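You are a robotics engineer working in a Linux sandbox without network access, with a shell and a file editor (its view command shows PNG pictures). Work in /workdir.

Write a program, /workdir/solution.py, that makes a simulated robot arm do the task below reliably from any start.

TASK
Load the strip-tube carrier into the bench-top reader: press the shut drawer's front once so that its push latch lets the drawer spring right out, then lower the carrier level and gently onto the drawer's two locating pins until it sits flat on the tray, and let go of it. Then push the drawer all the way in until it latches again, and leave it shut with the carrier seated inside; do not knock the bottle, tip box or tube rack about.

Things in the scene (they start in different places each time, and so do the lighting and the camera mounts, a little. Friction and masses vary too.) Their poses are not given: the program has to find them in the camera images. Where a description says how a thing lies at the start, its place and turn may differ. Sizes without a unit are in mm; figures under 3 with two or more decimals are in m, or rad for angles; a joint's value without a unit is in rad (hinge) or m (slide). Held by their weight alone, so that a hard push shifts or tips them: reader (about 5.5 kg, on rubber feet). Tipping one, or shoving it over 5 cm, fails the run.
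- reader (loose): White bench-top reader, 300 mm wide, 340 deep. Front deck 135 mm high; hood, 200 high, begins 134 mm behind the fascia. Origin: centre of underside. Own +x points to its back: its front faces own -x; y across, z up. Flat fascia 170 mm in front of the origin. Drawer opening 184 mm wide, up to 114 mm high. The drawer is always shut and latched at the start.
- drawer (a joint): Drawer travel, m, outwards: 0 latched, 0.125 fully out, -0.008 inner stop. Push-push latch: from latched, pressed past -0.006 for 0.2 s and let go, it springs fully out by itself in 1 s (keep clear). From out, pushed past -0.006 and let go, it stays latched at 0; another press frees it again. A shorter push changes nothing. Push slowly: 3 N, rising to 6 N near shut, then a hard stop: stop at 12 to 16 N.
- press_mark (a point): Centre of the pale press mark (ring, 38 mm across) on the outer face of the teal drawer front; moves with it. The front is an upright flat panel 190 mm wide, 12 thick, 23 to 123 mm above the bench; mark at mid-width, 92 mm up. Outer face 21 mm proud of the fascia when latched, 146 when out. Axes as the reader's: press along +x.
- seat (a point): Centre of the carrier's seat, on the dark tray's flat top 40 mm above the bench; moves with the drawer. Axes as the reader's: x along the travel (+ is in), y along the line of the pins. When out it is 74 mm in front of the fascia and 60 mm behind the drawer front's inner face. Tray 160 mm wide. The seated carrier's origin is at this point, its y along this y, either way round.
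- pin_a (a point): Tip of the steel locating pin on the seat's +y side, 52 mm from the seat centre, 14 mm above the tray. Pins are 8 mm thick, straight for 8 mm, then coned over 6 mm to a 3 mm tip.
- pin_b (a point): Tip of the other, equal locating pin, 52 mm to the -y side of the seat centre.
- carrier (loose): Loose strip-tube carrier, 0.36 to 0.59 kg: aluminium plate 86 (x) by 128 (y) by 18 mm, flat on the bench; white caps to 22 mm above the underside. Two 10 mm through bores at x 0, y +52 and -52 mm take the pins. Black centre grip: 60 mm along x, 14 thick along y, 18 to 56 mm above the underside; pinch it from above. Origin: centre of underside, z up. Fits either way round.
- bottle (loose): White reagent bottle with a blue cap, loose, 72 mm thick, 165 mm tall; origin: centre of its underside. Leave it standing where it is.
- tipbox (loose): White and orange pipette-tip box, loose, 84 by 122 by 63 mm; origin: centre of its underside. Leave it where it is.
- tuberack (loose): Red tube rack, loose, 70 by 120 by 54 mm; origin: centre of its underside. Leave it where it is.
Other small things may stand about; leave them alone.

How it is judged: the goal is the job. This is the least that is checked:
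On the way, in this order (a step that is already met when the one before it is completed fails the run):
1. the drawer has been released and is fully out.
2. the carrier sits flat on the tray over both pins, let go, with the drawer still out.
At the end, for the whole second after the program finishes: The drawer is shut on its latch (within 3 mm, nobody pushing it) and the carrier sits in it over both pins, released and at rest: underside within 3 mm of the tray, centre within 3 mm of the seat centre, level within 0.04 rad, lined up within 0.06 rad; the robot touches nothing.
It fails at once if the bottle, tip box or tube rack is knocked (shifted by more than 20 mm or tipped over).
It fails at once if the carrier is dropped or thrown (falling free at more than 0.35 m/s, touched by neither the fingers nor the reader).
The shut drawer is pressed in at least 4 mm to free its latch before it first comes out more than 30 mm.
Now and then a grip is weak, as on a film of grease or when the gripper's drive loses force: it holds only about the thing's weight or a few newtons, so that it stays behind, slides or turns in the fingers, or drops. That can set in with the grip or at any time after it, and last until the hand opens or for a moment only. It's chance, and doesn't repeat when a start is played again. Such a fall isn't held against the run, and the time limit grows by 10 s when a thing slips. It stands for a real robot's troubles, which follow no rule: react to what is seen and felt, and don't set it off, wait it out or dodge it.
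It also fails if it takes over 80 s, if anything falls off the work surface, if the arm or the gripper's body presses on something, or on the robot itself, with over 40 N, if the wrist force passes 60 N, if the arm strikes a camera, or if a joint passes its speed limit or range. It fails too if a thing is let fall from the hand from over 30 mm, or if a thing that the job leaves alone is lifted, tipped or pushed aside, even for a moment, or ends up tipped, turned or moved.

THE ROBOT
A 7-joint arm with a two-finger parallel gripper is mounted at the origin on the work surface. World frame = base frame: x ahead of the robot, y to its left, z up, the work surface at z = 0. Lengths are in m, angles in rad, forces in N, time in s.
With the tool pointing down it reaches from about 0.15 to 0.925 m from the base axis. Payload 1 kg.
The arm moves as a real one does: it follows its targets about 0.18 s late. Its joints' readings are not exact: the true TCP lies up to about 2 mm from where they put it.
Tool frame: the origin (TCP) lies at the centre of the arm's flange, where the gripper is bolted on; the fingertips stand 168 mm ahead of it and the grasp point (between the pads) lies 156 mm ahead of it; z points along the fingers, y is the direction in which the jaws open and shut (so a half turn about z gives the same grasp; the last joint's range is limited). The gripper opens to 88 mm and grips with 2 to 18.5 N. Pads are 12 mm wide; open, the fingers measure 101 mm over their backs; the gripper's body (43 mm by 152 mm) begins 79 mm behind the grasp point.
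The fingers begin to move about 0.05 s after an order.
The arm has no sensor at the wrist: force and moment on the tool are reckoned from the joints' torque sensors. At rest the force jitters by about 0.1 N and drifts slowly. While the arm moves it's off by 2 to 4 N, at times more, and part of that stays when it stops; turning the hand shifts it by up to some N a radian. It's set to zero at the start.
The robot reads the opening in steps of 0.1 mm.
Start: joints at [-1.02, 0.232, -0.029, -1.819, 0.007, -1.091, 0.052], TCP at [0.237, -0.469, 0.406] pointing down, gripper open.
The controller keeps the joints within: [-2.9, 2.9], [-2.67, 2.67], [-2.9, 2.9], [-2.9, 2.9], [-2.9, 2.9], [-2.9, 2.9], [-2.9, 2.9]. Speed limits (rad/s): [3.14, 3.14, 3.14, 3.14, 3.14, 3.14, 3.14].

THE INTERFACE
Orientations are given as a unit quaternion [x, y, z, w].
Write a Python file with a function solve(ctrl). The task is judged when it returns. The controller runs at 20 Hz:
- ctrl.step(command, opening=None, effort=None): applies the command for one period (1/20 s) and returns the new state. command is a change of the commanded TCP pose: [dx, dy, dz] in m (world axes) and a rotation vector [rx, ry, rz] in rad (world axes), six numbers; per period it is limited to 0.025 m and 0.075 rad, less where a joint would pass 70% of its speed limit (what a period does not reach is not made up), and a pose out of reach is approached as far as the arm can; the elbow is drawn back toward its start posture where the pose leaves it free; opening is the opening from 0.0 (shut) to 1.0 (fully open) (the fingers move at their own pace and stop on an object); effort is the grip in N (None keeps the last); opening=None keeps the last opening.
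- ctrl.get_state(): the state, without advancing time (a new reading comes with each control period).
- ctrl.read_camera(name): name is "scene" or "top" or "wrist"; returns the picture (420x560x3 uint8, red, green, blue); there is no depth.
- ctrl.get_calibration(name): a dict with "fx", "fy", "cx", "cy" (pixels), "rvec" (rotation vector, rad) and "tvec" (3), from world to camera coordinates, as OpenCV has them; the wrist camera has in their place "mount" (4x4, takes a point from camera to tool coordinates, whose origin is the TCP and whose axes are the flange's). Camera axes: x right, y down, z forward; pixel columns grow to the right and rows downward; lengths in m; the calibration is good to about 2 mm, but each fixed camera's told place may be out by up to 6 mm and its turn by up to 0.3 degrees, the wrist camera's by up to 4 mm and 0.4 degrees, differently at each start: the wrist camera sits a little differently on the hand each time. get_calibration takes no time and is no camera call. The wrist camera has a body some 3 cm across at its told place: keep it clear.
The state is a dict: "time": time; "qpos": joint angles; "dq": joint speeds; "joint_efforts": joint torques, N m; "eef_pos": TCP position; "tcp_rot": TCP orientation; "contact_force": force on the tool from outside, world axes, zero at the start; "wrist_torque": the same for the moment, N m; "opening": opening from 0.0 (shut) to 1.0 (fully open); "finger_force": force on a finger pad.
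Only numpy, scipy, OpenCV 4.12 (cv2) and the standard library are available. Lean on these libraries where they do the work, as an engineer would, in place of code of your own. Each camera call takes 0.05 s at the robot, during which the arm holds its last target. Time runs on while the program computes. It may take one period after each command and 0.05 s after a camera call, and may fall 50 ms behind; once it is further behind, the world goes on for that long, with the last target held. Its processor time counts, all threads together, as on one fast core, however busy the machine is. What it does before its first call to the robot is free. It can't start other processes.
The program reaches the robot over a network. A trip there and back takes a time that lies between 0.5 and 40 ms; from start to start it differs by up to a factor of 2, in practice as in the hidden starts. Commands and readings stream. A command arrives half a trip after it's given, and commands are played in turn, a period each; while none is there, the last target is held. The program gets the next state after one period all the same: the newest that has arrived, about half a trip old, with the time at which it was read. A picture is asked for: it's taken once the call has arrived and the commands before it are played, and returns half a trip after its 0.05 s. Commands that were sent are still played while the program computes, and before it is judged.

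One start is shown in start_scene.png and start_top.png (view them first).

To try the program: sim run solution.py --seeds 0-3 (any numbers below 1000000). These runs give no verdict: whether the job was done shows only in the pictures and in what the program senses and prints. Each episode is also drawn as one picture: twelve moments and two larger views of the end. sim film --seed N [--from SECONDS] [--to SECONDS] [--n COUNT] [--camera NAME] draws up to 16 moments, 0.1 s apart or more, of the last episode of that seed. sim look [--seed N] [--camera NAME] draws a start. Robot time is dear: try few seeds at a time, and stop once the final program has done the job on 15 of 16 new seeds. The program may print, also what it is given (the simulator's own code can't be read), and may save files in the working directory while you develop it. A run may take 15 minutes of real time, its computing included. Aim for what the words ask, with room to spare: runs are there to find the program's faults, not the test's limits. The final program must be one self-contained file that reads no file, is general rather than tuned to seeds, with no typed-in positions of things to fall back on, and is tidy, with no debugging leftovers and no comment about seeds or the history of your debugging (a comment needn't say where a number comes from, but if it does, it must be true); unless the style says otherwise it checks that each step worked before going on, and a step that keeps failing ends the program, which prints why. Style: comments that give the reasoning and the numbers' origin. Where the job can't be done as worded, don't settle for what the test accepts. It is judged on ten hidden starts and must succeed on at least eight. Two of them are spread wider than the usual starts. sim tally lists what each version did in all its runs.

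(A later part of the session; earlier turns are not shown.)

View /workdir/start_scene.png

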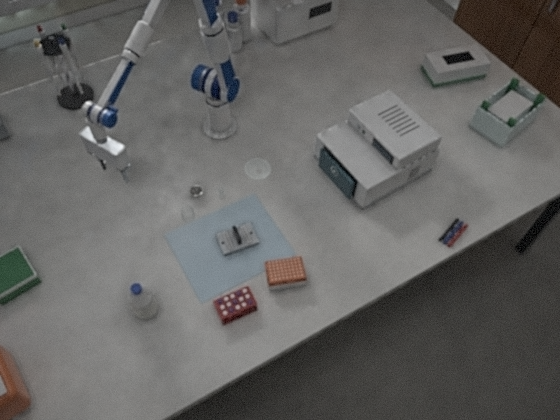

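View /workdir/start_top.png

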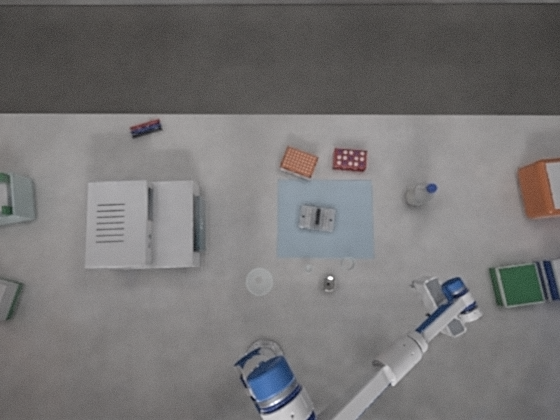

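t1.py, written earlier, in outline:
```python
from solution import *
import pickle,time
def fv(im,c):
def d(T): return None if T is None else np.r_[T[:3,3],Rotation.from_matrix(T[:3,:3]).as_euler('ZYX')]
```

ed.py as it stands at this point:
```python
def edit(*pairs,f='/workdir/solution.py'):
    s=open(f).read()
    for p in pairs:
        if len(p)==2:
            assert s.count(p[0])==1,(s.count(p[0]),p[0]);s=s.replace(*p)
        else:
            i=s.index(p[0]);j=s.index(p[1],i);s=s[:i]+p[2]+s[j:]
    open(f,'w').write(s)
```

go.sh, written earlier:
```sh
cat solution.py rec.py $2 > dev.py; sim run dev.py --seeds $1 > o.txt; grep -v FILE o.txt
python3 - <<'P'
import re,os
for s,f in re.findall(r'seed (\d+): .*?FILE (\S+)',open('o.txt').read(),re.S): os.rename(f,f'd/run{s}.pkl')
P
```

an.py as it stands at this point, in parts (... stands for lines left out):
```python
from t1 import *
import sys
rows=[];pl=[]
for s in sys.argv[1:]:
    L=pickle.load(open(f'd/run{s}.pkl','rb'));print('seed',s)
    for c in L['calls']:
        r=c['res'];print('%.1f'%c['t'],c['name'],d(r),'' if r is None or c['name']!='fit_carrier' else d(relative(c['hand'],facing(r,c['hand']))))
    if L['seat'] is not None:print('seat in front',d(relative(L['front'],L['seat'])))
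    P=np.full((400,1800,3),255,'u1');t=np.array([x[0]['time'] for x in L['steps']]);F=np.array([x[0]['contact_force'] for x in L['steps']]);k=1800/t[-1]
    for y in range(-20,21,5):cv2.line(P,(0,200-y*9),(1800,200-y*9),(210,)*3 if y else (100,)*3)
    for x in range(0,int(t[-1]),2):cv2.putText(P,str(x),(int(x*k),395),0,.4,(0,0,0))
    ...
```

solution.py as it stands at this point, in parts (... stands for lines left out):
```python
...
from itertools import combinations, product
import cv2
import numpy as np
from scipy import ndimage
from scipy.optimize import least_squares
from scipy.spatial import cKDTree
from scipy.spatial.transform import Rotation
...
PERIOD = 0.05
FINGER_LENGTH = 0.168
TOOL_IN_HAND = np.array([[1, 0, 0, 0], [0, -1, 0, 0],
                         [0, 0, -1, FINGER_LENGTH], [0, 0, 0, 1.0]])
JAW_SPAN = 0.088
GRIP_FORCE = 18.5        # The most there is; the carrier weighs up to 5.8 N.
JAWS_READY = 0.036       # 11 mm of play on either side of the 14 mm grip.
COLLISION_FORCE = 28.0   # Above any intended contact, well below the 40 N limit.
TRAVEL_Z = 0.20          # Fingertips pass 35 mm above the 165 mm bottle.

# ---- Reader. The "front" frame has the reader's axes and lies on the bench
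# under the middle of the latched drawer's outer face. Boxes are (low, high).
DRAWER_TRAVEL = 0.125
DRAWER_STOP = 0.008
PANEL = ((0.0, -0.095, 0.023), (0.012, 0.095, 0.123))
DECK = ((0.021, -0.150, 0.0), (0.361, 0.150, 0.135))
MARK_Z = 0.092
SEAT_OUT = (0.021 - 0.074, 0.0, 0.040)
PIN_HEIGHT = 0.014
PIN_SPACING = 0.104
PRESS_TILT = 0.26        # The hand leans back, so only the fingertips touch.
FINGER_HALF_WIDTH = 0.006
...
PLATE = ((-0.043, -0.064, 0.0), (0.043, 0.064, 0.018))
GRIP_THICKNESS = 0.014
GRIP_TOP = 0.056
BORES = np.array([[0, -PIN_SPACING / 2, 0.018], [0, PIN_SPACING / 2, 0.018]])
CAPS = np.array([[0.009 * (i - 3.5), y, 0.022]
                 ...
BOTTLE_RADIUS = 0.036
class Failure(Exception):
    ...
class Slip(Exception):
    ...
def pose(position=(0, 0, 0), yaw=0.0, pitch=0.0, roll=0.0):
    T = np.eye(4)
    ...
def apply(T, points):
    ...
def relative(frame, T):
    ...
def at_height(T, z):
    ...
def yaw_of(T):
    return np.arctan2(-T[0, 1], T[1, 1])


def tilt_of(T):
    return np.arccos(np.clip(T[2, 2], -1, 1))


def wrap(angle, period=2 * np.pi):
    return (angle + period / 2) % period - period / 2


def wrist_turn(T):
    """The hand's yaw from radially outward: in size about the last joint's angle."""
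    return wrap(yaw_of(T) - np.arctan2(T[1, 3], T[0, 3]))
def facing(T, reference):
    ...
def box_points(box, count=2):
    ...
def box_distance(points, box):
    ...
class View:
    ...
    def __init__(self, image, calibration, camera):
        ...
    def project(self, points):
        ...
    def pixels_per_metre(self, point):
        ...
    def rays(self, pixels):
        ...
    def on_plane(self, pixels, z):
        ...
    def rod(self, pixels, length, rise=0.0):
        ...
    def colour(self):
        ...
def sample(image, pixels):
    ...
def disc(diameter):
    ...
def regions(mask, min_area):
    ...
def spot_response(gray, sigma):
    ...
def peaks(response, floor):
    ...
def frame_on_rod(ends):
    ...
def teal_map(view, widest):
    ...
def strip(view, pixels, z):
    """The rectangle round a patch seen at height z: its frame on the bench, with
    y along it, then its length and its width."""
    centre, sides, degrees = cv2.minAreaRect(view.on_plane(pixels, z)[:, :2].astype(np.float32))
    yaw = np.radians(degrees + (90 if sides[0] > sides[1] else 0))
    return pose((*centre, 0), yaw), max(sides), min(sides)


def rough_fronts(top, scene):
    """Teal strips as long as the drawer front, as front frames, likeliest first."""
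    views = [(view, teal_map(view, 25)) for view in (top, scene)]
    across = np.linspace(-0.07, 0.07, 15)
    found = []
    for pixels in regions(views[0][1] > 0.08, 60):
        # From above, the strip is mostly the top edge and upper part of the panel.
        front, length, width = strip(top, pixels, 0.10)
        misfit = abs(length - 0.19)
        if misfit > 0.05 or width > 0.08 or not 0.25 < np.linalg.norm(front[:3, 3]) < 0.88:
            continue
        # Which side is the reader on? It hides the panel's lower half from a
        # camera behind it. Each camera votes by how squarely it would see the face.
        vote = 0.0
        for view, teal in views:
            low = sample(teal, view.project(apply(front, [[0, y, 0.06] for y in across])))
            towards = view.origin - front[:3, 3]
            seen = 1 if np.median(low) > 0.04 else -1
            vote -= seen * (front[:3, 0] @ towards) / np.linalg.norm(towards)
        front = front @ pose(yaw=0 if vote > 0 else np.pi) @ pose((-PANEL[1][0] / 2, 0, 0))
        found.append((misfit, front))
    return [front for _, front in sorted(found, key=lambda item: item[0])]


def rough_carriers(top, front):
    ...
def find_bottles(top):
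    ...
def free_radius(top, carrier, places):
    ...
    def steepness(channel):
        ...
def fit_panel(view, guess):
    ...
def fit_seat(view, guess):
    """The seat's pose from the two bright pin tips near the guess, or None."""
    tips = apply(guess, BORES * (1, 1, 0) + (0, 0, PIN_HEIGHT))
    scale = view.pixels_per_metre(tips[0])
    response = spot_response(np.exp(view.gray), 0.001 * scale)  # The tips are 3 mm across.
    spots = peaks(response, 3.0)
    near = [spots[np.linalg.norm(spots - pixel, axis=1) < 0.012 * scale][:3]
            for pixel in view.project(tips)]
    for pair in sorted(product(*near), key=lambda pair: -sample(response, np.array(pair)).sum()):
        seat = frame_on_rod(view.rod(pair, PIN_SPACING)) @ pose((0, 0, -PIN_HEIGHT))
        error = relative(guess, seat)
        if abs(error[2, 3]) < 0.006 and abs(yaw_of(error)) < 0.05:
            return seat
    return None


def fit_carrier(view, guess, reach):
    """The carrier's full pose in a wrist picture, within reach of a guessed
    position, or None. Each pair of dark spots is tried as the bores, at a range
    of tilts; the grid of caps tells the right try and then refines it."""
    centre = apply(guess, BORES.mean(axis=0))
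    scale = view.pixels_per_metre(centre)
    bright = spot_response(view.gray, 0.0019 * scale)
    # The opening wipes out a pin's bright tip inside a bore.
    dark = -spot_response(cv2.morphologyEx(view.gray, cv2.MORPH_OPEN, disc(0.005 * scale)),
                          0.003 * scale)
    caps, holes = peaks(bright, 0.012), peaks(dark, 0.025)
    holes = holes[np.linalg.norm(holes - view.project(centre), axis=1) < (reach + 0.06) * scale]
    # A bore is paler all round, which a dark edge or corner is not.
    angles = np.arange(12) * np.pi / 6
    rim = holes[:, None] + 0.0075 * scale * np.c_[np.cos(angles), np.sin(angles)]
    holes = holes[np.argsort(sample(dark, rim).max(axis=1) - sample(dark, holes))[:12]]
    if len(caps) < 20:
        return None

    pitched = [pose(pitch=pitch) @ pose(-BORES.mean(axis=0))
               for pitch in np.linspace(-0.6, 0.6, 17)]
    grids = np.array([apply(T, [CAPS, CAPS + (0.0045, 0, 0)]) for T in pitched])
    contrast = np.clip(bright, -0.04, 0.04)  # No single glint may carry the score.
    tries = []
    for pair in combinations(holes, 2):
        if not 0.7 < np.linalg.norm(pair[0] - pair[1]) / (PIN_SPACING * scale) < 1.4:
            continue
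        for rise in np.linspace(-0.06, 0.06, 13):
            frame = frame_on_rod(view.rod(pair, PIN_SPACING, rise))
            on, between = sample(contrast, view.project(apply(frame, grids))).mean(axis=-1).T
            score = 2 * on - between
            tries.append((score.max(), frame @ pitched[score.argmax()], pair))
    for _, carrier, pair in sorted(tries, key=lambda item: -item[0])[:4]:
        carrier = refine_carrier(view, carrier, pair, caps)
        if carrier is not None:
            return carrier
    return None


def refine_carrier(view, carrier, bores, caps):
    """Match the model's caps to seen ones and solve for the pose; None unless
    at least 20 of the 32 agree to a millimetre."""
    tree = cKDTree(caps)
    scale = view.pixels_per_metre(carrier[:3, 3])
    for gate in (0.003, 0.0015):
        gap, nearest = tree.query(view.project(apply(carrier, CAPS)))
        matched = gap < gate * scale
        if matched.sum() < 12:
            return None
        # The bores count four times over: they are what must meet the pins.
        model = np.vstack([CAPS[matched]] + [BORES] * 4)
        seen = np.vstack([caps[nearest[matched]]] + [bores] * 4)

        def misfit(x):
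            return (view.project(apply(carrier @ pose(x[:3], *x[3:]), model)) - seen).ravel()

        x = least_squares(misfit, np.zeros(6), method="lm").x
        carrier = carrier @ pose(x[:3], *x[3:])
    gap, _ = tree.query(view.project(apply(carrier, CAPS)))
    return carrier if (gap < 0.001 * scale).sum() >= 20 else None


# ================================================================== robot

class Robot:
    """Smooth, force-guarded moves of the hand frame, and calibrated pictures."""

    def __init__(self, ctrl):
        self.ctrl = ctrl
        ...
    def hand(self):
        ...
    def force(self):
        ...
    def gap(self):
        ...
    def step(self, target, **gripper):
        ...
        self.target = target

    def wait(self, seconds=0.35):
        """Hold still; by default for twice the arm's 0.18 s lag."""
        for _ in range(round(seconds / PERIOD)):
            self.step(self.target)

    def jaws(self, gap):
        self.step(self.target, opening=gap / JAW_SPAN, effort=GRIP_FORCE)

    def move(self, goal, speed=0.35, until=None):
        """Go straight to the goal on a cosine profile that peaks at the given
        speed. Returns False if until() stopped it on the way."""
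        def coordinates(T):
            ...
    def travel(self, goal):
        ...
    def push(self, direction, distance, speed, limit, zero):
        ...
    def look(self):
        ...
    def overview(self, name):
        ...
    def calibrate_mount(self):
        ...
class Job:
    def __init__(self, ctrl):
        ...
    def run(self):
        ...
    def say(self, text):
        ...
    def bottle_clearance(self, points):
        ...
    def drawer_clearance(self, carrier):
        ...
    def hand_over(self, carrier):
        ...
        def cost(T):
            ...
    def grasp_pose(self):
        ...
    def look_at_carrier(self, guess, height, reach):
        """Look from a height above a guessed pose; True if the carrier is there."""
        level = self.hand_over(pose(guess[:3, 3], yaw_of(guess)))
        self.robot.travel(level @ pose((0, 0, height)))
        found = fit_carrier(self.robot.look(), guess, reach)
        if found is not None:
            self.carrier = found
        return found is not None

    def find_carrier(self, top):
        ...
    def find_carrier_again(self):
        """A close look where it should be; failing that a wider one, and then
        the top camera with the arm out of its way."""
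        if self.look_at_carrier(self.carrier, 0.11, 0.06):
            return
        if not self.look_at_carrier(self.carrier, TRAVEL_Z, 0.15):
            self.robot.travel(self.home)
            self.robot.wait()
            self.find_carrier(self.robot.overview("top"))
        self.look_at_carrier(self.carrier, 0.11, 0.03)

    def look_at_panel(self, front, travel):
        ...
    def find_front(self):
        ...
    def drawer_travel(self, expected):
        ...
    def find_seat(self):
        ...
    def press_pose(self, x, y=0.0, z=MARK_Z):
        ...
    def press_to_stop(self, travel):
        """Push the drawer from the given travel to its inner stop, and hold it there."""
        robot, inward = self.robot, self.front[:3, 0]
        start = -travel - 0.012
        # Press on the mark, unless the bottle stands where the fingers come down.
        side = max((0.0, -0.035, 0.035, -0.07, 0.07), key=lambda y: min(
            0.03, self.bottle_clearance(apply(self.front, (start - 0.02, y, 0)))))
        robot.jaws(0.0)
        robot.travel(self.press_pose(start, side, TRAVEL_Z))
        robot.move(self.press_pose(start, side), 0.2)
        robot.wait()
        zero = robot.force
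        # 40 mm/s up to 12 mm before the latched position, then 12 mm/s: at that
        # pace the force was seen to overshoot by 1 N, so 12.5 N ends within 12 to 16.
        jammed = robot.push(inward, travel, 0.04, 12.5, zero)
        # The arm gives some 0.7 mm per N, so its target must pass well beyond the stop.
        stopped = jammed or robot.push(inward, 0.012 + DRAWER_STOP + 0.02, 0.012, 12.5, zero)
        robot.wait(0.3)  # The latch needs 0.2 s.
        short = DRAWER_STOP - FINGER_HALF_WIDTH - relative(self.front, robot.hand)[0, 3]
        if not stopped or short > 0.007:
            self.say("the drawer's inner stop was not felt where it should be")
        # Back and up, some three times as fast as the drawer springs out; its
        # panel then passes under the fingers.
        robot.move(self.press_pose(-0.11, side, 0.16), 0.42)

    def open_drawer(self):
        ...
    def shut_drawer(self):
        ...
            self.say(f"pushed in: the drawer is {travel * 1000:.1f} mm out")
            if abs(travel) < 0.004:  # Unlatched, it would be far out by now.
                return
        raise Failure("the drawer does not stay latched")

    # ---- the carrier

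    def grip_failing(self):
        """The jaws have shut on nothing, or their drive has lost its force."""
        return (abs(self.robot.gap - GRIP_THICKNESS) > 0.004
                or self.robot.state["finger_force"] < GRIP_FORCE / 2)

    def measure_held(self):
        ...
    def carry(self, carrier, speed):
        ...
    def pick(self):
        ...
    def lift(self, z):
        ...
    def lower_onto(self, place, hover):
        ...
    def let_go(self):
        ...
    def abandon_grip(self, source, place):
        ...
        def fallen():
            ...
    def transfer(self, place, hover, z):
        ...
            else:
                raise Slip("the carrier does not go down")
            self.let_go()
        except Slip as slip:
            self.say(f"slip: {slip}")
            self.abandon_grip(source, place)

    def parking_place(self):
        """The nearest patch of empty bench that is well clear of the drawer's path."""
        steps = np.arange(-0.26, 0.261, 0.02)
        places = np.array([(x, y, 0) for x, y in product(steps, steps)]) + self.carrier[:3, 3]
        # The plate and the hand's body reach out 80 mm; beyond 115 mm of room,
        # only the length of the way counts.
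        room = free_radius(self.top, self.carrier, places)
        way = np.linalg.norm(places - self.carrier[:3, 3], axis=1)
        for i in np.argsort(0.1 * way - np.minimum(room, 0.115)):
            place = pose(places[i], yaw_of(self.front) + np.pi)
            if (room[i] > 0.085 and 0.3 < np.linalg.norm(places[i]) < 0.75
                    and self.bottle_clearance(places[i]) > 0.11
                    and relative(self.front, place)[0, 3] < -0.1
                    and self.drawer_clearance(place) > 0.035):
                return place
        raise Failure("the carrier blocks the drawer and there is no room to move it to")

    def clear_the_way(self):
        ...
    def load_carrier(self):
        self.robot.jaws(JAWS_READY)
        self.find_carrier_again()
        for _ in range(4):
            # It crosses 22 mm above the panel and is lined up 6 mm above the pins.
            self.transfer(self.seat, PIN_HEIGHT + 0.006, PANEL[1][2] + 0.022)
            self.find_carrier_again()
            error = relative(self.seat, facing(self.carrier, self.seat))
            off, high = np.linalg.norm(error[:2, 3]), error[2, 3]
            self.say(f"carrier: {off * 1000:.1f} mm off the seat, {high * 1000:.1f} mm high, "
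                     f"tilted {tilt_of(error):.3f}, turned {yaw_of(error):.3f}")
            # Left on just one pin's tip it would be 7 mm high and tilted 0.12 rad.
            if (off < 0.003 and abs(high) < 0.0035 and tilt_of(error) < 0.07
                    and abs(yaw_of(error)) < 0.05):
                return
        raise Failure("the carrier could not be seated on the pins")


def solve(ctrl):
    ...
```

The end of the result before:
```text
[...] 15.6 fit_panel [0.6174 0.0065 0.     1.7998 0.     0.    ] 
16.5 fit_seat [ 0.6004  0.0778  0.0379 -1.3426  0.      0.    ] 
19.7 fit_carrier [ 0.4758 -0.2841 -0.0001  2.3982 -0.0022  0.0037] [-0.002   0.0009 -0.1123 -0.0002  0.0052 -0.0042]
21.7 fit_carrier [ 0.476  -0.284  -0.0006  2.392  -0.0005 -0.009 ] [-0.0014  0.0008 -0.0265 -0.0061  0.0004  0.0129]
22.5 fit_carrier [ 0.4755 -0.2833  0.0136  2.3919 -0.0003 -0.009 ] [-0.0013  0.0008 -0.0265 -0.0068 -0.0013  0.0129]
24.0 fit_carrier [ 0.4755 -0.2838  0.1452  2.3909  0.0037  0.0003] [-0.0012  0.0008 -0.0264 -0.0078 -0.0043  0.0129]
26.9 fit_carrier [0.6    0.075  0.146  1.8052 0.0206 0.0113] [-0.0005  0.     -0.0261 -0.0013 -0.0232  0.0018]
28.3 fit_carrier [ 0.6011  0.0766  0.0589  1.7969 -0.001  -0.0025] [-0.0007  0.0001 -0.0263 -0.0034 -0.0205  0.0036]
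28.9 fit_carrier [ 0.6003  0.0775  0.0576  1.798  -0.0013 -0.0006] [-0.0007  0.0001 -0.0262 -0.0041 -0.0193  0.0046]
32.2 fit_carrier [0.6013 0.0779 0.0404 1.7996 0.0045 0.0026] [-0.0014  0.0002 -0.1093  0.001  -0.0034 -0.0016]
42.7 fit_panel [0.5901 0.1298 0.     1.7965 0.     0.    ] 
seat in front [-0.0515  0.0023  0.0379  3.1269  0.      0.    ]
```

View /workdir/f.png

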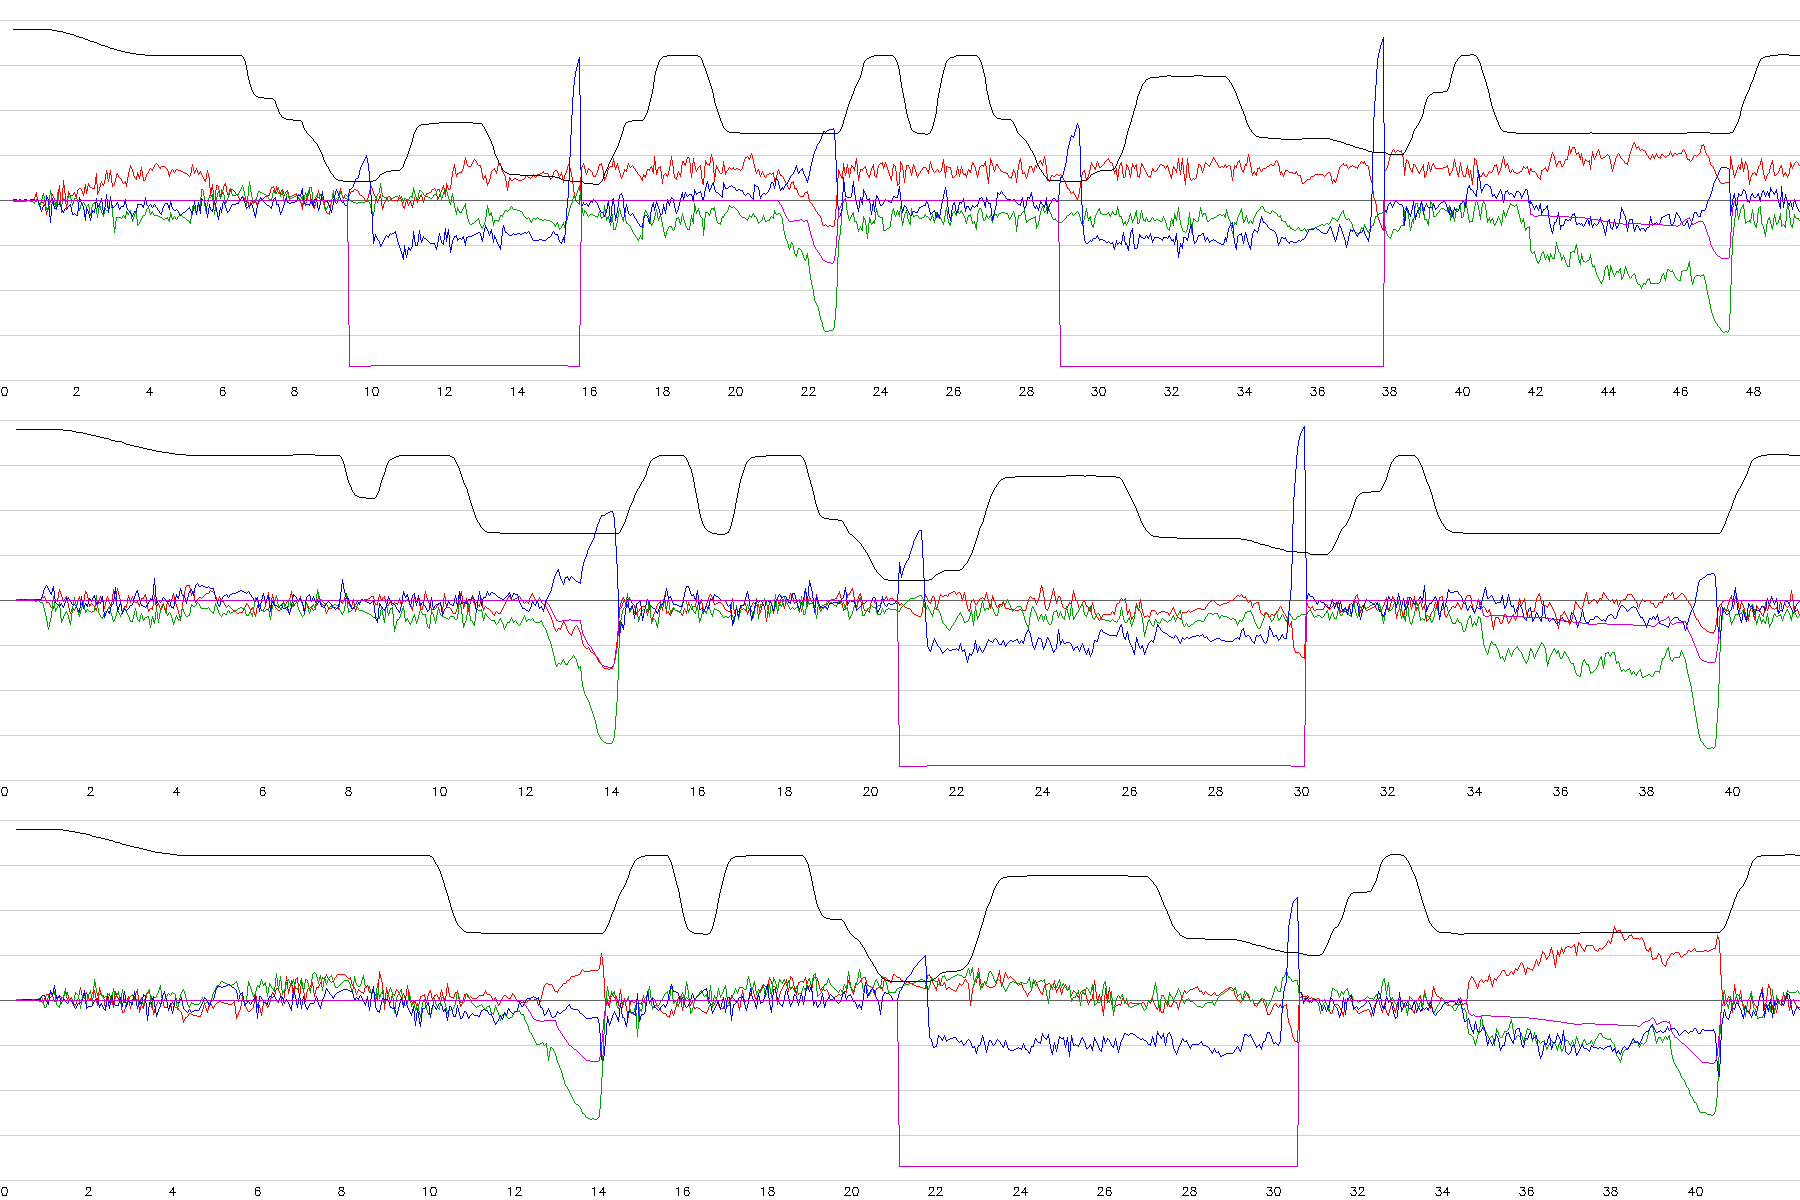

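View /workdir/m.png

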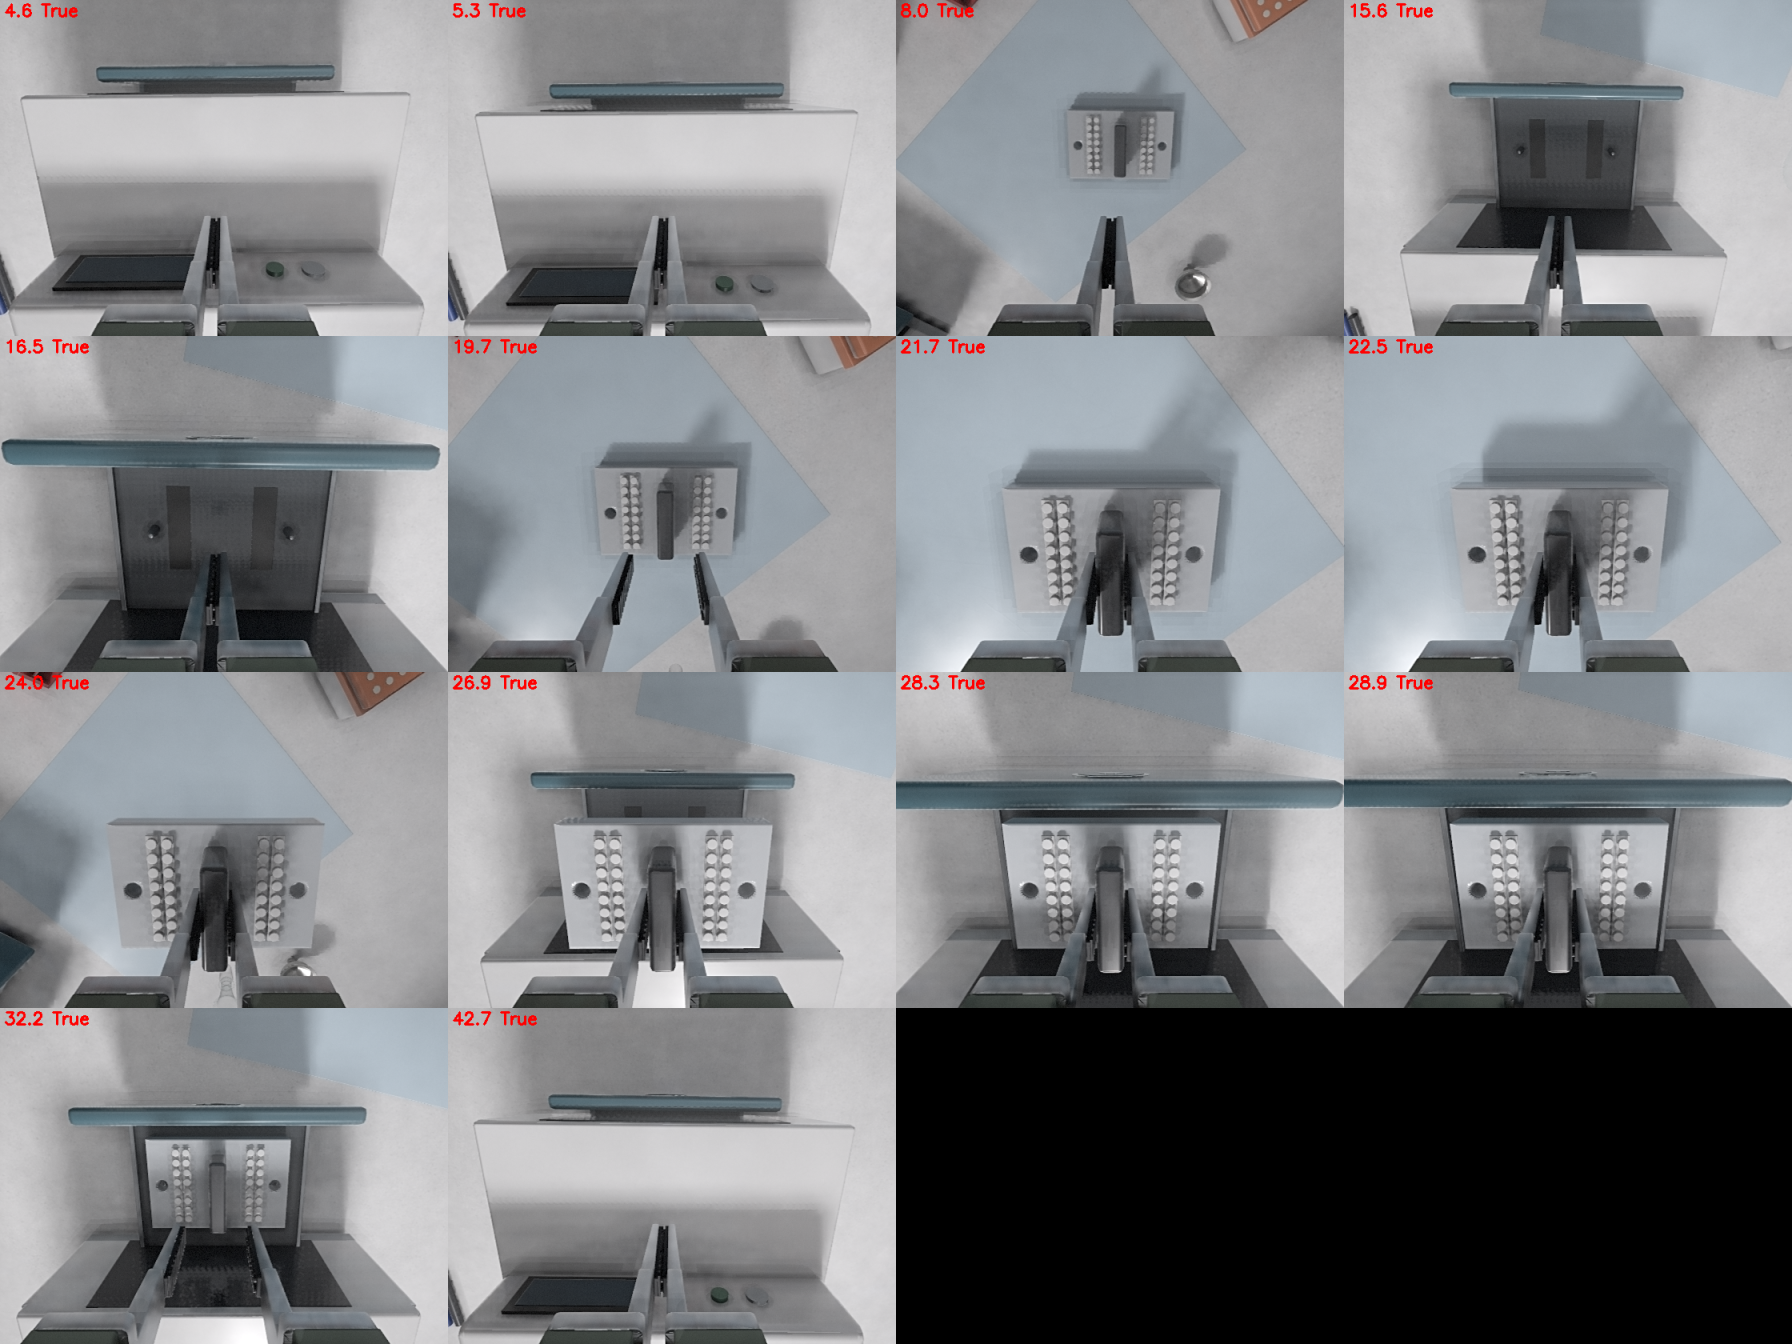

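```bash
cd /workdir; cat > t3.py <<'E'
from t1 import *
import solution,glob,sys
ims=[];orig=solution.refine_carrier
for f in sorted(glob.glob('d/run*.pkl')):
  L=pickle.load(open(f,'rb'));o=[]
  for c in L['calls']:
    if c['name']!='fit_carrier':continue
    v=View(c['img'],L['cal']['wrist'],c['cam']);tr=[]
    def rc(view,car,b,caps): tr.append((car,b,caps));return orig(view,car,b,caps)
    solution.refine_carrier=rc
    r=fit_carrier(v,*c['args'])
    if r is not None:
        g=cKDTree(tr[-1][2]).query(v.project(apply(r,CAPS)))[0]/v.pixels_per_metre(r[:3,3]);o.append('%d/%d'%((g<.001).sum(),(g<.0015).sum()))
    else:
        o.append('X');ce=v.project(c['args'][0][:3,3]).astype(int);im=cv2.resize(c['img'],None,fx=3,fy=3,interpolation=cv2.INTER_CUBIC)
        if tr:
          for P,col in((tr[0][2],(255,0,0)),(tr[0][1],(0,255,0)),(v.project(apply(tr[0][0],CAPS)),(0,0,255))):
            for p in P:cv2.circle(im,tuple((p*3+1).astype(int).tolist()),2,col,-1)
        ims.append(cv2.putText(cv2.getRectSubPix(im,(800,600),(float(ce[0]*3),float(ce[1]*3))),'%s %.1f'%(f,c['t']),(5,25),0,.8,(255,0,0),2))
  print(f,*o)
if ims:
  ims=ims[:6];ims+=[ims[0]*0]*(len(ims)%2);cv2.imwrite('m.png',np.vstack([np.hstack(ims[i:i+2]) for i in range(0,len(ims),2)])[...,::-1])
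E
python3 t3.py
```

View /workdir/m.png

```text
d/run0.pkl X 29/31 31/32 31/32 32/32 31/32 32/32 32/32 32/32 32/32 31/32 32/32 32/32 32/32 28/28 30/30 30/30 30/30 31/31
d/run1.pkl 32/32 32/32 30/32 30/32 30/32 28/28 28/28 29/29 26/31
d/run2.pkl X 24/28 31/32 31/32 31/32 31/32 28/28 28/28 28/28 28/28 29/30
```

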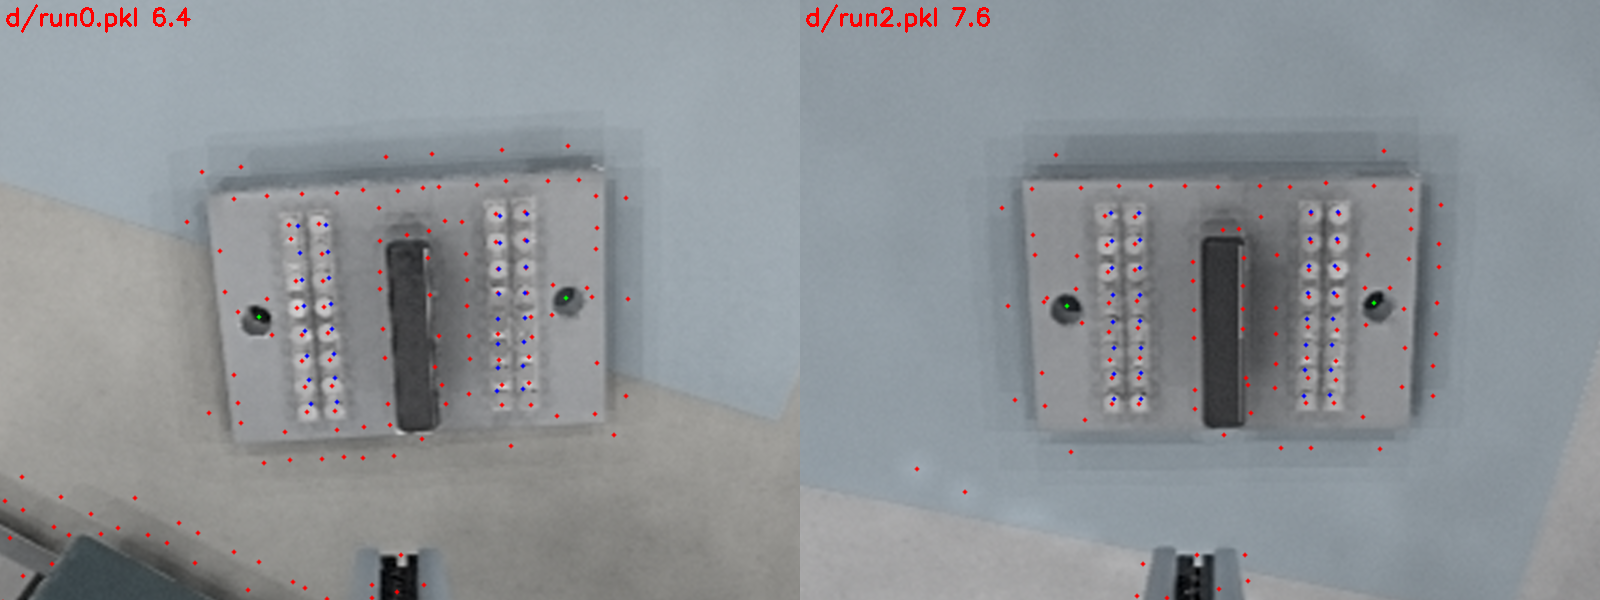

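```bash
cd /workdir; python3 - <<'E'
from ed import edit
edit(
('def refine_carrier','# ================================================================== robot','''def refine_carrier(view, carrier, caps):
    """Match the model's caps to seen ones and solve for the pose; None unless at
    least 20 of the 32 agree to 1.2 mm. The bores are left out here, because what
    shows through them shifts their dark centres."""
    tree = cKDTree(caps)
    scale = view.pixels_per_metre(carrier[:3, 3])
    for gate in (0.004, 0.003, 0.002, 0.0012):
        gap, nearest = tree.query(view.project(apply(carrier, CAPS)))
        matched = gap < gate * scale
        if matched.sum() < 20:
            return None

        def misfit(x):
            model = apply(carrier @ pose(x[:3], *x[3:]), CAPS[matched])
            return (view.project(model) - caps[nearest[matched]]).ravel()

        x = least_squares(misfit, np.zeros(6), method="lm").x
        carrier = carrier @ pose(x[:3], *x[3:])
    return carrier


'''),
('''            tries.append((score.max(), frame @ pitched[score.argmax()], pair))
    for _, carrier, pair in sorted(tries, key=lambda item: -item[0])[:4]:
        carrier = refine_carrier(view, carrier, pair, caps)
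        if carrier is not None:
            return carrier''','''            tries.append((score.max(), frame @ pitched[score.argmax()], pair))
    for _, carrier, pair in sorted(tries, key=lambda item: -item[0])[:8]:
        carrier = refine_carrier(view, carrier, caps)
        # The bores must still agree, or the grid has jumped by a cap.
        if (carrier is not None
                and np.abs(view.project(apply(carrier, BORES)) - pair).max() < 0.004 * scale):
            return carrier'''),
('    centre, sides, degrees = cv2.minAreaRect(view.on_plane','def rough_fronts','''    points = view.on_plane(pixels, z) * (1, 1, 0)
    dx, dy = cv2.fitLine(points[:, :2].astype(np.float32), cv2.DIST_L2, 0, 0.01, 0.01)[:2, 0]
    axes = pose(yaw=np.arctan2(-dx, dy))
    local = points @ axes[:3, :3]
    width, length, _ = np.ptp(local, axis=0)
    return axes @ pose((local.min(axis=0) + local.max(axis=0)) / 2), length, width


'''),
('''        seat = frame_on_rod(view.rod(pair, PIN_SPACING)) @ pose((0, 0, -PIN_HEIGHT))''',
'''        # Against the tray's known height, the glints were measured 1.5 mm below the tips.
        seat = frame_on_rod(view.rod(pair, PIN_SPACING)) @ pose((0, 0, 0.0015 - PIN_HEIGHT))'''),
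('''    def jaws(self, gap):''','''    def resting_force(self):
        """The force reading here and now, which part of the last move's error stays in."""
        readings = []
        for _ in range(4):
            self.step(self.target)
            readings.append(self.force)
        return np.mean(readings, axis=0)

    def jaws(self, gap):'''),
('''        robot.wait()
        zero = robot.force
''','''        robot.wait(0.25)
        zero = robot.resting_force()
'''),
('    def grip_failing','    def parking_place','''    def hand_empty(self):
        return self.robot.gap < GRIP_THICKNESS - 0.004

    def grip_failing(self):
        """The jaws have shut on nothing, or their drive has lost its force."""
        return self.hand_empty() or self.robot.state["finger_force"] < GRIP_FORCE / 2

    def measure_held(self):
        """Update the carrier's pose in the hand; returns how far a corner has moved."""
        view = self.robot.look()
        if self.hand_empty():
            raise Slip("the carrier is gone from the fingers")
        hand = self.robot.hand
        seen = fit_carrier(view, hand @ self.held, 0.02)
        if seen is None:
            self.say("the carrier is felt but not made out; keeping its last pose")
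            return 0.0
        before, self.held = self.held, relative(hand, facing(seen, hand))
        corners = box_points(PLATE)
        return np.linalg.norm(apply(self.held, corners) - apply(before, corners), axis=1).max()

    def carry(self, carrier, speed, until):
        """Take the held carrier to a pose; False if until() stopped it."""
        return self.robot.move(carrier @ np.linalg.inv(self.held), speed, until)

    def pick(self):
        robot, grasp = self.robot, self.grasp_pose()
        robot.travel(grasp @ pose((0, 0, 0.06)))
        robot.move(grasp, 0.12)
        robot.wait()
        robot.jaws(0.0)
        robot.wait(0.1)
        self.held = relative(grasp, facing(self.carrier, grasp))
        self.measure_held()
        if robot.gap > GRIP_THICKNESS + 0.004:
            raise Slip("the jaws did not close flat on the grip")

    def lift(self, z):
        """Lift in two stages, and level the carrier. The first stage is low enough
        that a poor grip shows while a fall can still do no harm."""
        start = self.robot.target @ self.held
        for goal, speed in ((at_height(start, start[2, 3] + 0.015), 0.06),
                            (pose((*start[:2, 3], z), yaw_of(start)), 0.2)):
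            if not self.carry(goal, speed, self.grip_failing):
                raise Slip("the grip gave way")
            if self.measure_held() > SLIP_DISTANCE:
                raise Slip("the carrier moved in the fingers")

    def set_down(self, z):
        """Lower the carrier by feel onto a surface expected at height z. Returns
        how far above that it came to rest."""
        def height():
            return (robot.target @ self.held)[2, 3] - z

        robot, down = self.robot, np.array([0, 0, -1.0])
        zero = robot.resting_force()
        # The arm is stiff downwards and stops late, so the last 3 mm go at
        # 4 mm/s. 6 N is the whole weight of the heaviest carrier.
        if not robot.push(down, height() - 0.003, 0.012, 7.0, zero):
            robot.push(down, height() + 0.003, 0.004, 6.0, zero)
        robot.wait(0.1)
        return (robot.hand @ self.held)[2, 3] - z

    def line_up(self, above):
        """Bring the carrier down to a pose, correcting for how it now sits in the
        hand and for the arm's sag. The aim is within the bores' 1 mm of play."""
        robot = self.robot
        weight = robot.force[2]
        # If it slides on the way down it will touch early.
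        self.carry(above, 0.15, lambda: self.hand_empty() or robot.force[2] > weight + 9.0)
        for _ in range(3):
            self.measure_held()
            carrier = robot.hand @ self.held
            error = relative(above, carrier)
            if np.linalg.norm(error[:2, 3]) < 0.0008 and abs(yaw_of(error)) < 0.008:
                return
            robot.move(above @ np.linalg.inv(carrier) @ robot.target, 0.05)

    def let_go(self):
        """Open the jaws and draw the fingers back clear of the grip."""
        robot = self.robot
        self.carrier = robot.hand @ self.held
        robot.jaws(JAWS_READY)
        robot.wait()
        robot.move(robot.target @ pose((0, 0, 0.045)), 0.15)

    def abandon_grip(self, z):
        """After a slip: a carrier still in the fingers goes straight down onto the
        surface at height z; a fallen one is looked for around the hand."""
        robot = self.robot
        here = robot.target @ self.held
        # It can have slid down by the 31 mm of grip that the pads cover.
        if not self.hand_empty() and here[2, 3] > z + 0.032:
            self.carry(at_height(here, z + 0.032), 0.2, self.hand_empty)
        if not self.hand_empty():
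            self.set_down(z)
            self.let_go()
            return
        robot.move(at_height(robot.target, TRAVEL_Z))
        robot.jaws(JAWS_READY)
        self.carrier = pose((*here[:2, 3], z), yaw_of(here))
        self.look_at_carrier(self.carrier, TRAVEL_Z - z, 0.15)

    def transfer(self, place, hover, z):
        """One try at taking the carrier to a place: across with its underside at
        height z, then lined up at a height hover above the place. The caller looks
        at where it ended up."""
        floor = self.carrier[2, 3]
        way = np.linspace(self.carrier[:3, 3], place[:3, 3], 30)
        if self.bottle_clearance(way) < 0.10:  # The plate's corners reach out 77 mm.
            z = TRAVEL_Z
        try:
            self.pick()
            self.lift(max(z, floor + 0.03))
            # From here on the place itself is the best spot to put a slipping carrier.
            floor = place[2, 3]
            self.carry(at_height(place, z), 0.25, self.hand_empty)
            self.measure_held()
            # The cones catch errors up to 3.5 mm. Should the plate stop on the
            # pins all the same (8 to 14 mm high), lift it and try 3 mm to each side.
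            for x, y in ((0, 0), (0.003, 0), (-0.003, 0), (0, 0.003), (0, -0.003)):
                self.line_up(place @ pose((x, y, hover)))
                if self.set_down(floor) < 0.005:
                    self.let_go()
                    return
                self.say("the carrier stopped high; lifting it")
                self.robot.move(pose((0, 0, 0.008)) @ self.robot.target, 0.05)
            raise Slip("the carrier does not go down")
        except Slip as slip:
            self.say(f"gripping afresh: {slip}")
            self.abandon_grip(floor)

'''),
('TRAVEL_Z = 0.20 ','SLIP_DISTANCE = 0.004    # A firmly held carrier seems to move by up to 2 mm in pictures.\nTRAVEL_Z = 0.20 '),
('''            # It crosses 22 mm above the panel and is lined up 6 mm above the pins.
            self.transfer(self.seat, PIN_HEIGHT + 0.006, PANEL[1][2] + 0.022)''','''            # It crosses 30 mm above the panel and is lined up 6 mm above the pins.
            self.transfer(self.seat, PIN_HEIGHT + 0.006, PANEL[1][2] + 0.03)'''),
('abs(high) < 0.0035 and tilt_of(error) < 0.07','abs(high) < 0.003 and tilt_of(error) < 0.06'),
('''def wrap(angle, period=2 * np.pi):
    return (angle + period / 2) % period - period / 2''','''def wrap(angle):
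    return (angle + np.pi) % (2 * np.pi) - np.pi'''),
)
E
python3 t3.py; python3 t1.py | cut -c1-70; cat > t4.py <<'E'
from t1 import *
import sys
for s in sys.argv[1:]:
  L=pickle.load(open(f'd/run{s}.pkl','rb'));print(s)
  for c in L['calls']:
    r=globals()[c['name']](View(c['img'],L['cal']['wrist'],c['cam']),*c['args'])
    print('%.1f'%c['t'],c['name'],d(r),'' if r is None or c['name']!='fit_carrier' else d(relative(c['hand'],facing(r,c['hand']))))
E
python3 t4.py 1 2
```

```text
0 2 [0.5005 0.0915 1.3214] 4 [ 0.5025 -0.0424  1.885 ] [ 0.5858 -0.503
1 2 [0.5852 0.1421 1.7878] 5 [ 0.4712 -0.2736  2.4086] [ 0.7534 -0.118
2 1 [0.4799 0.1846 1.3737] 3 [ 0.5002 -0.1388  1.7802] [ 0.7584 -0.300
3 2 [0.576  0.1365 1.6027] 4 [ 0.4343 -0.1673  1.4661] [ 0.7535 -0.113
4 2 [0.4859 0.2028 1.3625] 4 [ 0.4967 -0.1291  0.4189] [ 0.7497 -0.291
5 2 [0.4789 0.2636 1.4525] 5 [ 0.436  -0.2496  2.3038] [ 0.7337 -0.081
6 1 [0.4573 0.162  1.5097] 4 [ 0.5555 -0.2964  0.4189] [ 0.8106 -0.414
7 1 [0.5421 0.2261 1.4383] 4 [ 0.4566 -0.0697  2.9322] [ 0.6471  0.020
8 2 [0.557  0.2622 1.7172] 3 [ 0.5078 -0.2629  2.0944] [ 0.7438 -0.145
9 1 [0.5236 0.1463 1.7052] 5 [ 0.5718 -0.1478  1.6755] [ 0.4747 -0.544
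10 1 [0.5247 0.212  1.3949] 2 [ 0.447  -0.3224  2.5133] [ 0.7072 -0.11
11 2 [0.3999 0.1607 1.3355] 4 [ 0.5373 -0.2291  1.2566] [ 0.5805 -0.51
c200 [ 0.4338 -0.1656  0.006   1.4749 -0.0133 -0.032 ] 0.045
c80 [ 0.4328 -0.1661  0.0039  1.4713  0.0215 -0.0032] 0.074
f170 None 0.009
fpre None 0.008
pressed None 0.010
s200 [0.5805 0.0083 0.     1.6168 0.     0.    ] 0.009
s100 [ 0.5764  0.0801  0.043  -1.526   0.      0.    ] 0.003
c30 None 0.044
grip [ 0.4334 -0.1661  0.0032  1.4696  0.0115 -0.0025] 0.035
lift [ 0.4332 -0.1663  0.023   1.4699  0.0143 -0.0013] 0.045
1
4.6 fit_panel [0.5905 0.1287 0.     1.8068 0.     0.    ] 
5.3 fit_panel [0.5901 0.1286 0.     1.809  0.     0.    ] 
8.0 fit_carrier [ 0.476  -0.2844  0.0019  2.3963  0.0091  0.0015] [ 0.0105 -0.0046 -0.1989 -0.0115 -0.0073 -0.0014]
15.6 fit_panel [0.6174 0.0065 0.     1.799  0.     0.    ] 
16.5 fit_seat [ 0.6004  0.0778  0.0394 -1.3426  0.      0.    ] 
19.7 fit_carrier [ 0.4763 -0.2842  0.0011  2.3965  0.0057 -0.0052] [-0.0015  0.001  -0.1111 -0.0019 -0.0027  0.0047]
21.7 fit_carrier [ 0.4763 -0.2841  0.      2.3891  0.0048 -0.0174] [-0.001   0.001  -0.0259 -0.009  -0.0049  0.0213]
22.5 fit_carrier [ 0.4759 -0.2834  0.0142  2.389   0.0048 -0.0173] [-0.001   0.0009 -0.0259 -0.0097 -0.0063  0.0213]
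24.0 fit_carrier [ 0.4759 -0.2839  0.1456  2.3882  0.0078 -0.0088] [-0.001   0.001  -0.0259 -0.0105 -0.0085  0.022 ]
26.9 fit_carrier [0.6    0.0745 0.147  1.8068 0.0236 0.0134] [-0.0001 -0.0001 -0.0251  0.0003 -0.0261 -0.0004]
28.3 fit_carrier [ 0.6011  0.0762  0.06    1.7964  0.     -0.0039] [-0.0003  0.0001 -0.0252 -0.0038 -0.0214  0.005 ]
28.9 fit_carrier [ 0.6003  0.0771  0.0585  1.7981  0.0008 -0.0005] [-0.0003  0.0001 -0.0252 -0.004  -0.0215  0.0045]
32.2 fit_carrier [ 0.6015  0.0778  0.042   1.7966 -0.0004 -0.0092] [-0.0013  0.0004 -0.1076 -0.0021  0.0016  0.0102]
42.7 fit_panel [0.5903 0.1292 0.     1.8065 0.     0.    ] 
2
4.7 fit_panel [0.473  0.1779 0.     1.3678 0.     0.    ] 
5.3 fit_panel [0.4723 0.1779 0.     1.367  0.     0.    ] 
7.6 fit_carrier [ 0.4937 -0.1432  0.0039 -1.3521 -0.0004 -0.0038] [ 0.0025 -0.0075 -0.1969  0.0085  0.0012 -0.004 ]
8.4 fit_carrier [ 0.4942 -0.1435  0.0029  1.7919  0.0223  0.0067] [ 0.0015 -0.0074 -0.1391  0.0124 -0.0198 -0.0079]
15.7 fit_panel [0.447  0.0555 0.     1.3649 0.     0.    ] 
16.6 fit_seat [ 0.4614  0.126   0.0413 -1.7751  0.      0.    ] 
19.2 fit_carrier [ 0.4941 -0.1433  0.0029  1.7908  0.006   0.0004] [-0.0022 -0.0005 -0.109   0.0073 -0.0047 -0.0016]
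21.2 fit_carrier [ 0.4935 -0.1433  0.0014  1.7891  0.0137  0.006 ] [-0.0016 -0.0007 -0.0252  0.0017 -0.0139 -0.0169]
22.0 fit_carrier [ 0.4924 -0.1433  0.0157  1.7894  0.0146  0.0061] [-0.0015 -0.0006 -0.0251  0.0023 -0.0156 -0.0153]
23.5 fit_carrier [ 0.4925 -0.1433  0.1455  1.7909  0.0025  0.0113] [-0.0015 -0.0006 -0.0252  0.0052 -0.0135 -0.0179]
25.6 fit_carrier [0.4605 0.1235 0.1466 1.3694 0.0097 0.0045] [-0.0015 -0.0006 -0.0252  0.0016 -0.0166 -0.0129]
26.9 fit_carrier [ 0.4611  0.1231  0.0619  1.371  -0.0029  0.0131] [-0.0015 -0.0005 -0.0252  0.0014 -0.016  -0.0113]
27.6 fit_carrier [ 0.4605  0.1265  0.0602  1.3734 -0.0036  0.0101] [-0.0016 -0.0005 -0.0252  0.0011 -0.0141 -0.0112]
28.3 fit_carrier [ 0.4611  0.126   0.0606  1.3708 -0.0032  0.0079] [-0.0016 -0.0005 -0.0252  0.0008 -0.0135 -0.0112]
31.7 fit_carrier [0.4621 0.1254 0.0433 1.3654 0.0104 0.0034] [-0.001  -0.0002 -0.1069 -0.0007 -0.0093 -0.0023]
41.7 fit_panel [0.4734 0.1782 0.     1.3657 0.     0.    ] 
Traceback (most recent call last):
  File "/workdir/t3.py", line 11, in <module>
    r=fit_carrier(v,*c['args'])
  File "/workdir/solution.py", line 372, in fit_carrier
    carrier = refine_carrier(view, carrier, caps)
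TypeError: rc() missing 1 required positional argument: 'caps'
```

```bash
cd /workdir; python3 - <<'E'
from ed import edit
edit(('abs(high) < 0.003 and tilt_of(error) < 0.06','abs(high) < 0.005 and tilt_of(error) < 0.06'),
("""            # Left on just one pin's tip it would be 7 mm high and tilted 0.12 rad.
""","""            # Height by eye is good to some 3 mm only. That is enough: with a pin not in
            # its bore the plate is 14 mm high, or 7 mm high and tilted by 0.12 rad.
"""),
('height() + 0.003, 0.004','height() + 0.004, 0.004'))
edit(('def rc(view,car,b,caps): tr.append((car,b,caps));return orig(view,car,b,caps)','def rc(view,car,caps): tr.append((car,view.project(apply(car,BORES)),caps));return orig(view,car,caps)'),f='t3.py')
E
bash go.sh 4-9; python3 t3.py
```

```text
seed 4: ran (42.08 s, 0.53 s of it while the program computed)
  peaks (forces smoothed over 0.04 s; joint_speed as a share of its limit): {'wrist_N': 21.42, 'joint_speed': 0.48}
  printed:
     14.3 s  pressed: the drawer is 125.1 mm out
     30.8 s  carrier: 0.5 mm off the seat, 2.0 mm high, tilted 0.013, turned -0.002
     40.7 s  pushed in: the drawer is -0.2 mm out
     40.7 s  done: the carrier is seated and the drawer is latched
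seed 5: ran (45.15 s, 0.47 s of it while the program computed)
  peaks (forces smoothed over 0.04 s; joint_speed as a share of its limit): {'wrist_N': 19.88, 'joint_speed': 0.46}
  printed:
     16.2 s  pressed: the drawer is 125.4 mm out
     33.9 s  carrier: 1.4 mm off the seat, 3.3 mm high, tilted 0.039, turned -0.007
     43.8 s  pushed in: the drawer is -0.4 mm out
     43.8 s  done: the carrier is seated and the drawer is latched
seed 6: ran (44.76 s, 0.43 s of it while the program computed)
  peaks (forces smoothed over 0.04 s; joint_speed as a share of its limit): {'wrist_N': 16.65, 'joint_speed': 0.51}
  printed:
     15.4 s  pressed: the drawer is 124.8 mm out
     33.3 s  carrier: 1.2 mm off the seat, 2.9 mm high, tilted 0.026, turned 0.000
     43.4 s  pushed in: the drawer is 0.2 mm out
     43.4 s  done: the carrier is seated and the drawer is latched
seed 7: ran (55.74 s, 0.76 s of it while the program computed)
  peaks (forces smoothed over 0.04 s; joint_speed as a share of its limit): {'wrist_N': 19.76, 'joint_speed': 0.55}
  printed:
     15.3 s  pressed: the drawer is 125.6 mm out
     22.5 s  gripping afresh: the carrier moved in the fingers
     25.3 s  carrier: 254.7 mm off the seat, -38.0 mm high, tilted 0.018, turned 1.537
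     28.2 s  gripping afresh: the carrier moved in the fingers
     30.9 s  carrier: 255.5 mm off the seat, -38.4 mm high, tilted 0.015, turned 1.538
     44.3 s  carrier: 1.1 mm off the seat, 2.5 mm high, tilted 0.008, turned 0.002
     54.4 s  pushed in: the drawer is 0.5 mm out
     54.4 s  done: the carrier is seated and the drawer is latched
seed 8: ran (46.65 s, 0.26 s of it while the program computed)
  peaks (forces smoothed over 0.04 s; joint_speed as a share of its limit): {'wrist_N': 17.95, 'joint_speed': 0.39}
  printed:
     16.5 s  pressed: the drawer is 125.1 mm out
     35.2 s  carrier: 0.5 mm off the seat, 2.0 mm high, tilted 0.001, turned 0.005
     45.4 s  pushed in: the drawer is -0.2 mm out
     45.4 s  done: the carrier is seated and the drawer is latched
seed 9: ran (41.75 s, 0.56 s of it while the program computed)
  peaks (forces smoothed over 0.04 s; joint_speed as a share of its limit): {'wrist_N': 13.65, 'joint_speed': 0.43}
  printed:
     14.4 s  pressed: the drawer is 125.6 mm out
     30.3 s  carrier: 1.0 mm off the seat, 3.2 mm high, tilted 0.025, turned -0.000
     40.5 s  pushed in: the drawer is -0.0 mm out
     40.5 s  done: the carrier is seated and the drawer is latched
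seed 4 drawn, picture: /workdir/pics/film_24_4.png
seed 5 drawn, picture: /workdir/pics/film_24_5.png
seed 6 drawn, picture: /workdir/pics/film_24_6.png
seed 7 drawn, picture: /workdir/pics/film_24_7.png
seed 8 drawn, picture: /workdir/pics/film_24_8.png
seed 9 drawn, picture: /workdir/pics/film_24_9.png
6 run
d/run0.pkl 23/23 31/31 32/32 32/32 32/32 32/32 32/32 32/32 32/32 32/32 31/32 32/32 32/32 32/32 28/28 30/30 30/30 30/30 31/31
d/run1.pkl 32/32 32/32 31/32 31/32 31/32 28/28 28/28 29/29 29/32
d/run2.pkl 24/26 29/30 32/32 32/32 32/32 32/32 28/28 28/28 28/28 28/28 29/30
d/run4.pkl 32/32 30/30 32/32 32/32 32/32 32/32 30/30 30/30 29/31
d/run5.pkl 32/32 28/29 32/32 32/32 32/32 31/32 27/27 31/31
d/run6.pkl 31/32 32/32 32/32 32/32 32/32 31/31 31/31 30/30 32/32
d/run7.pkl 25/29 32/32 32/32 32/32 32/32 32/32 31/32 31/32 31/31 32/32 32/32 32/32 29/29 29/29 31/31
d/run8.pkl 28/29 30/30 32/32 32/32 32/32 32/32 29/29 29/29 31/31
d/run9.pkl 31/31 32/32 32/32 32/32 31/32 31/32 28/28 28/28 32/32
```

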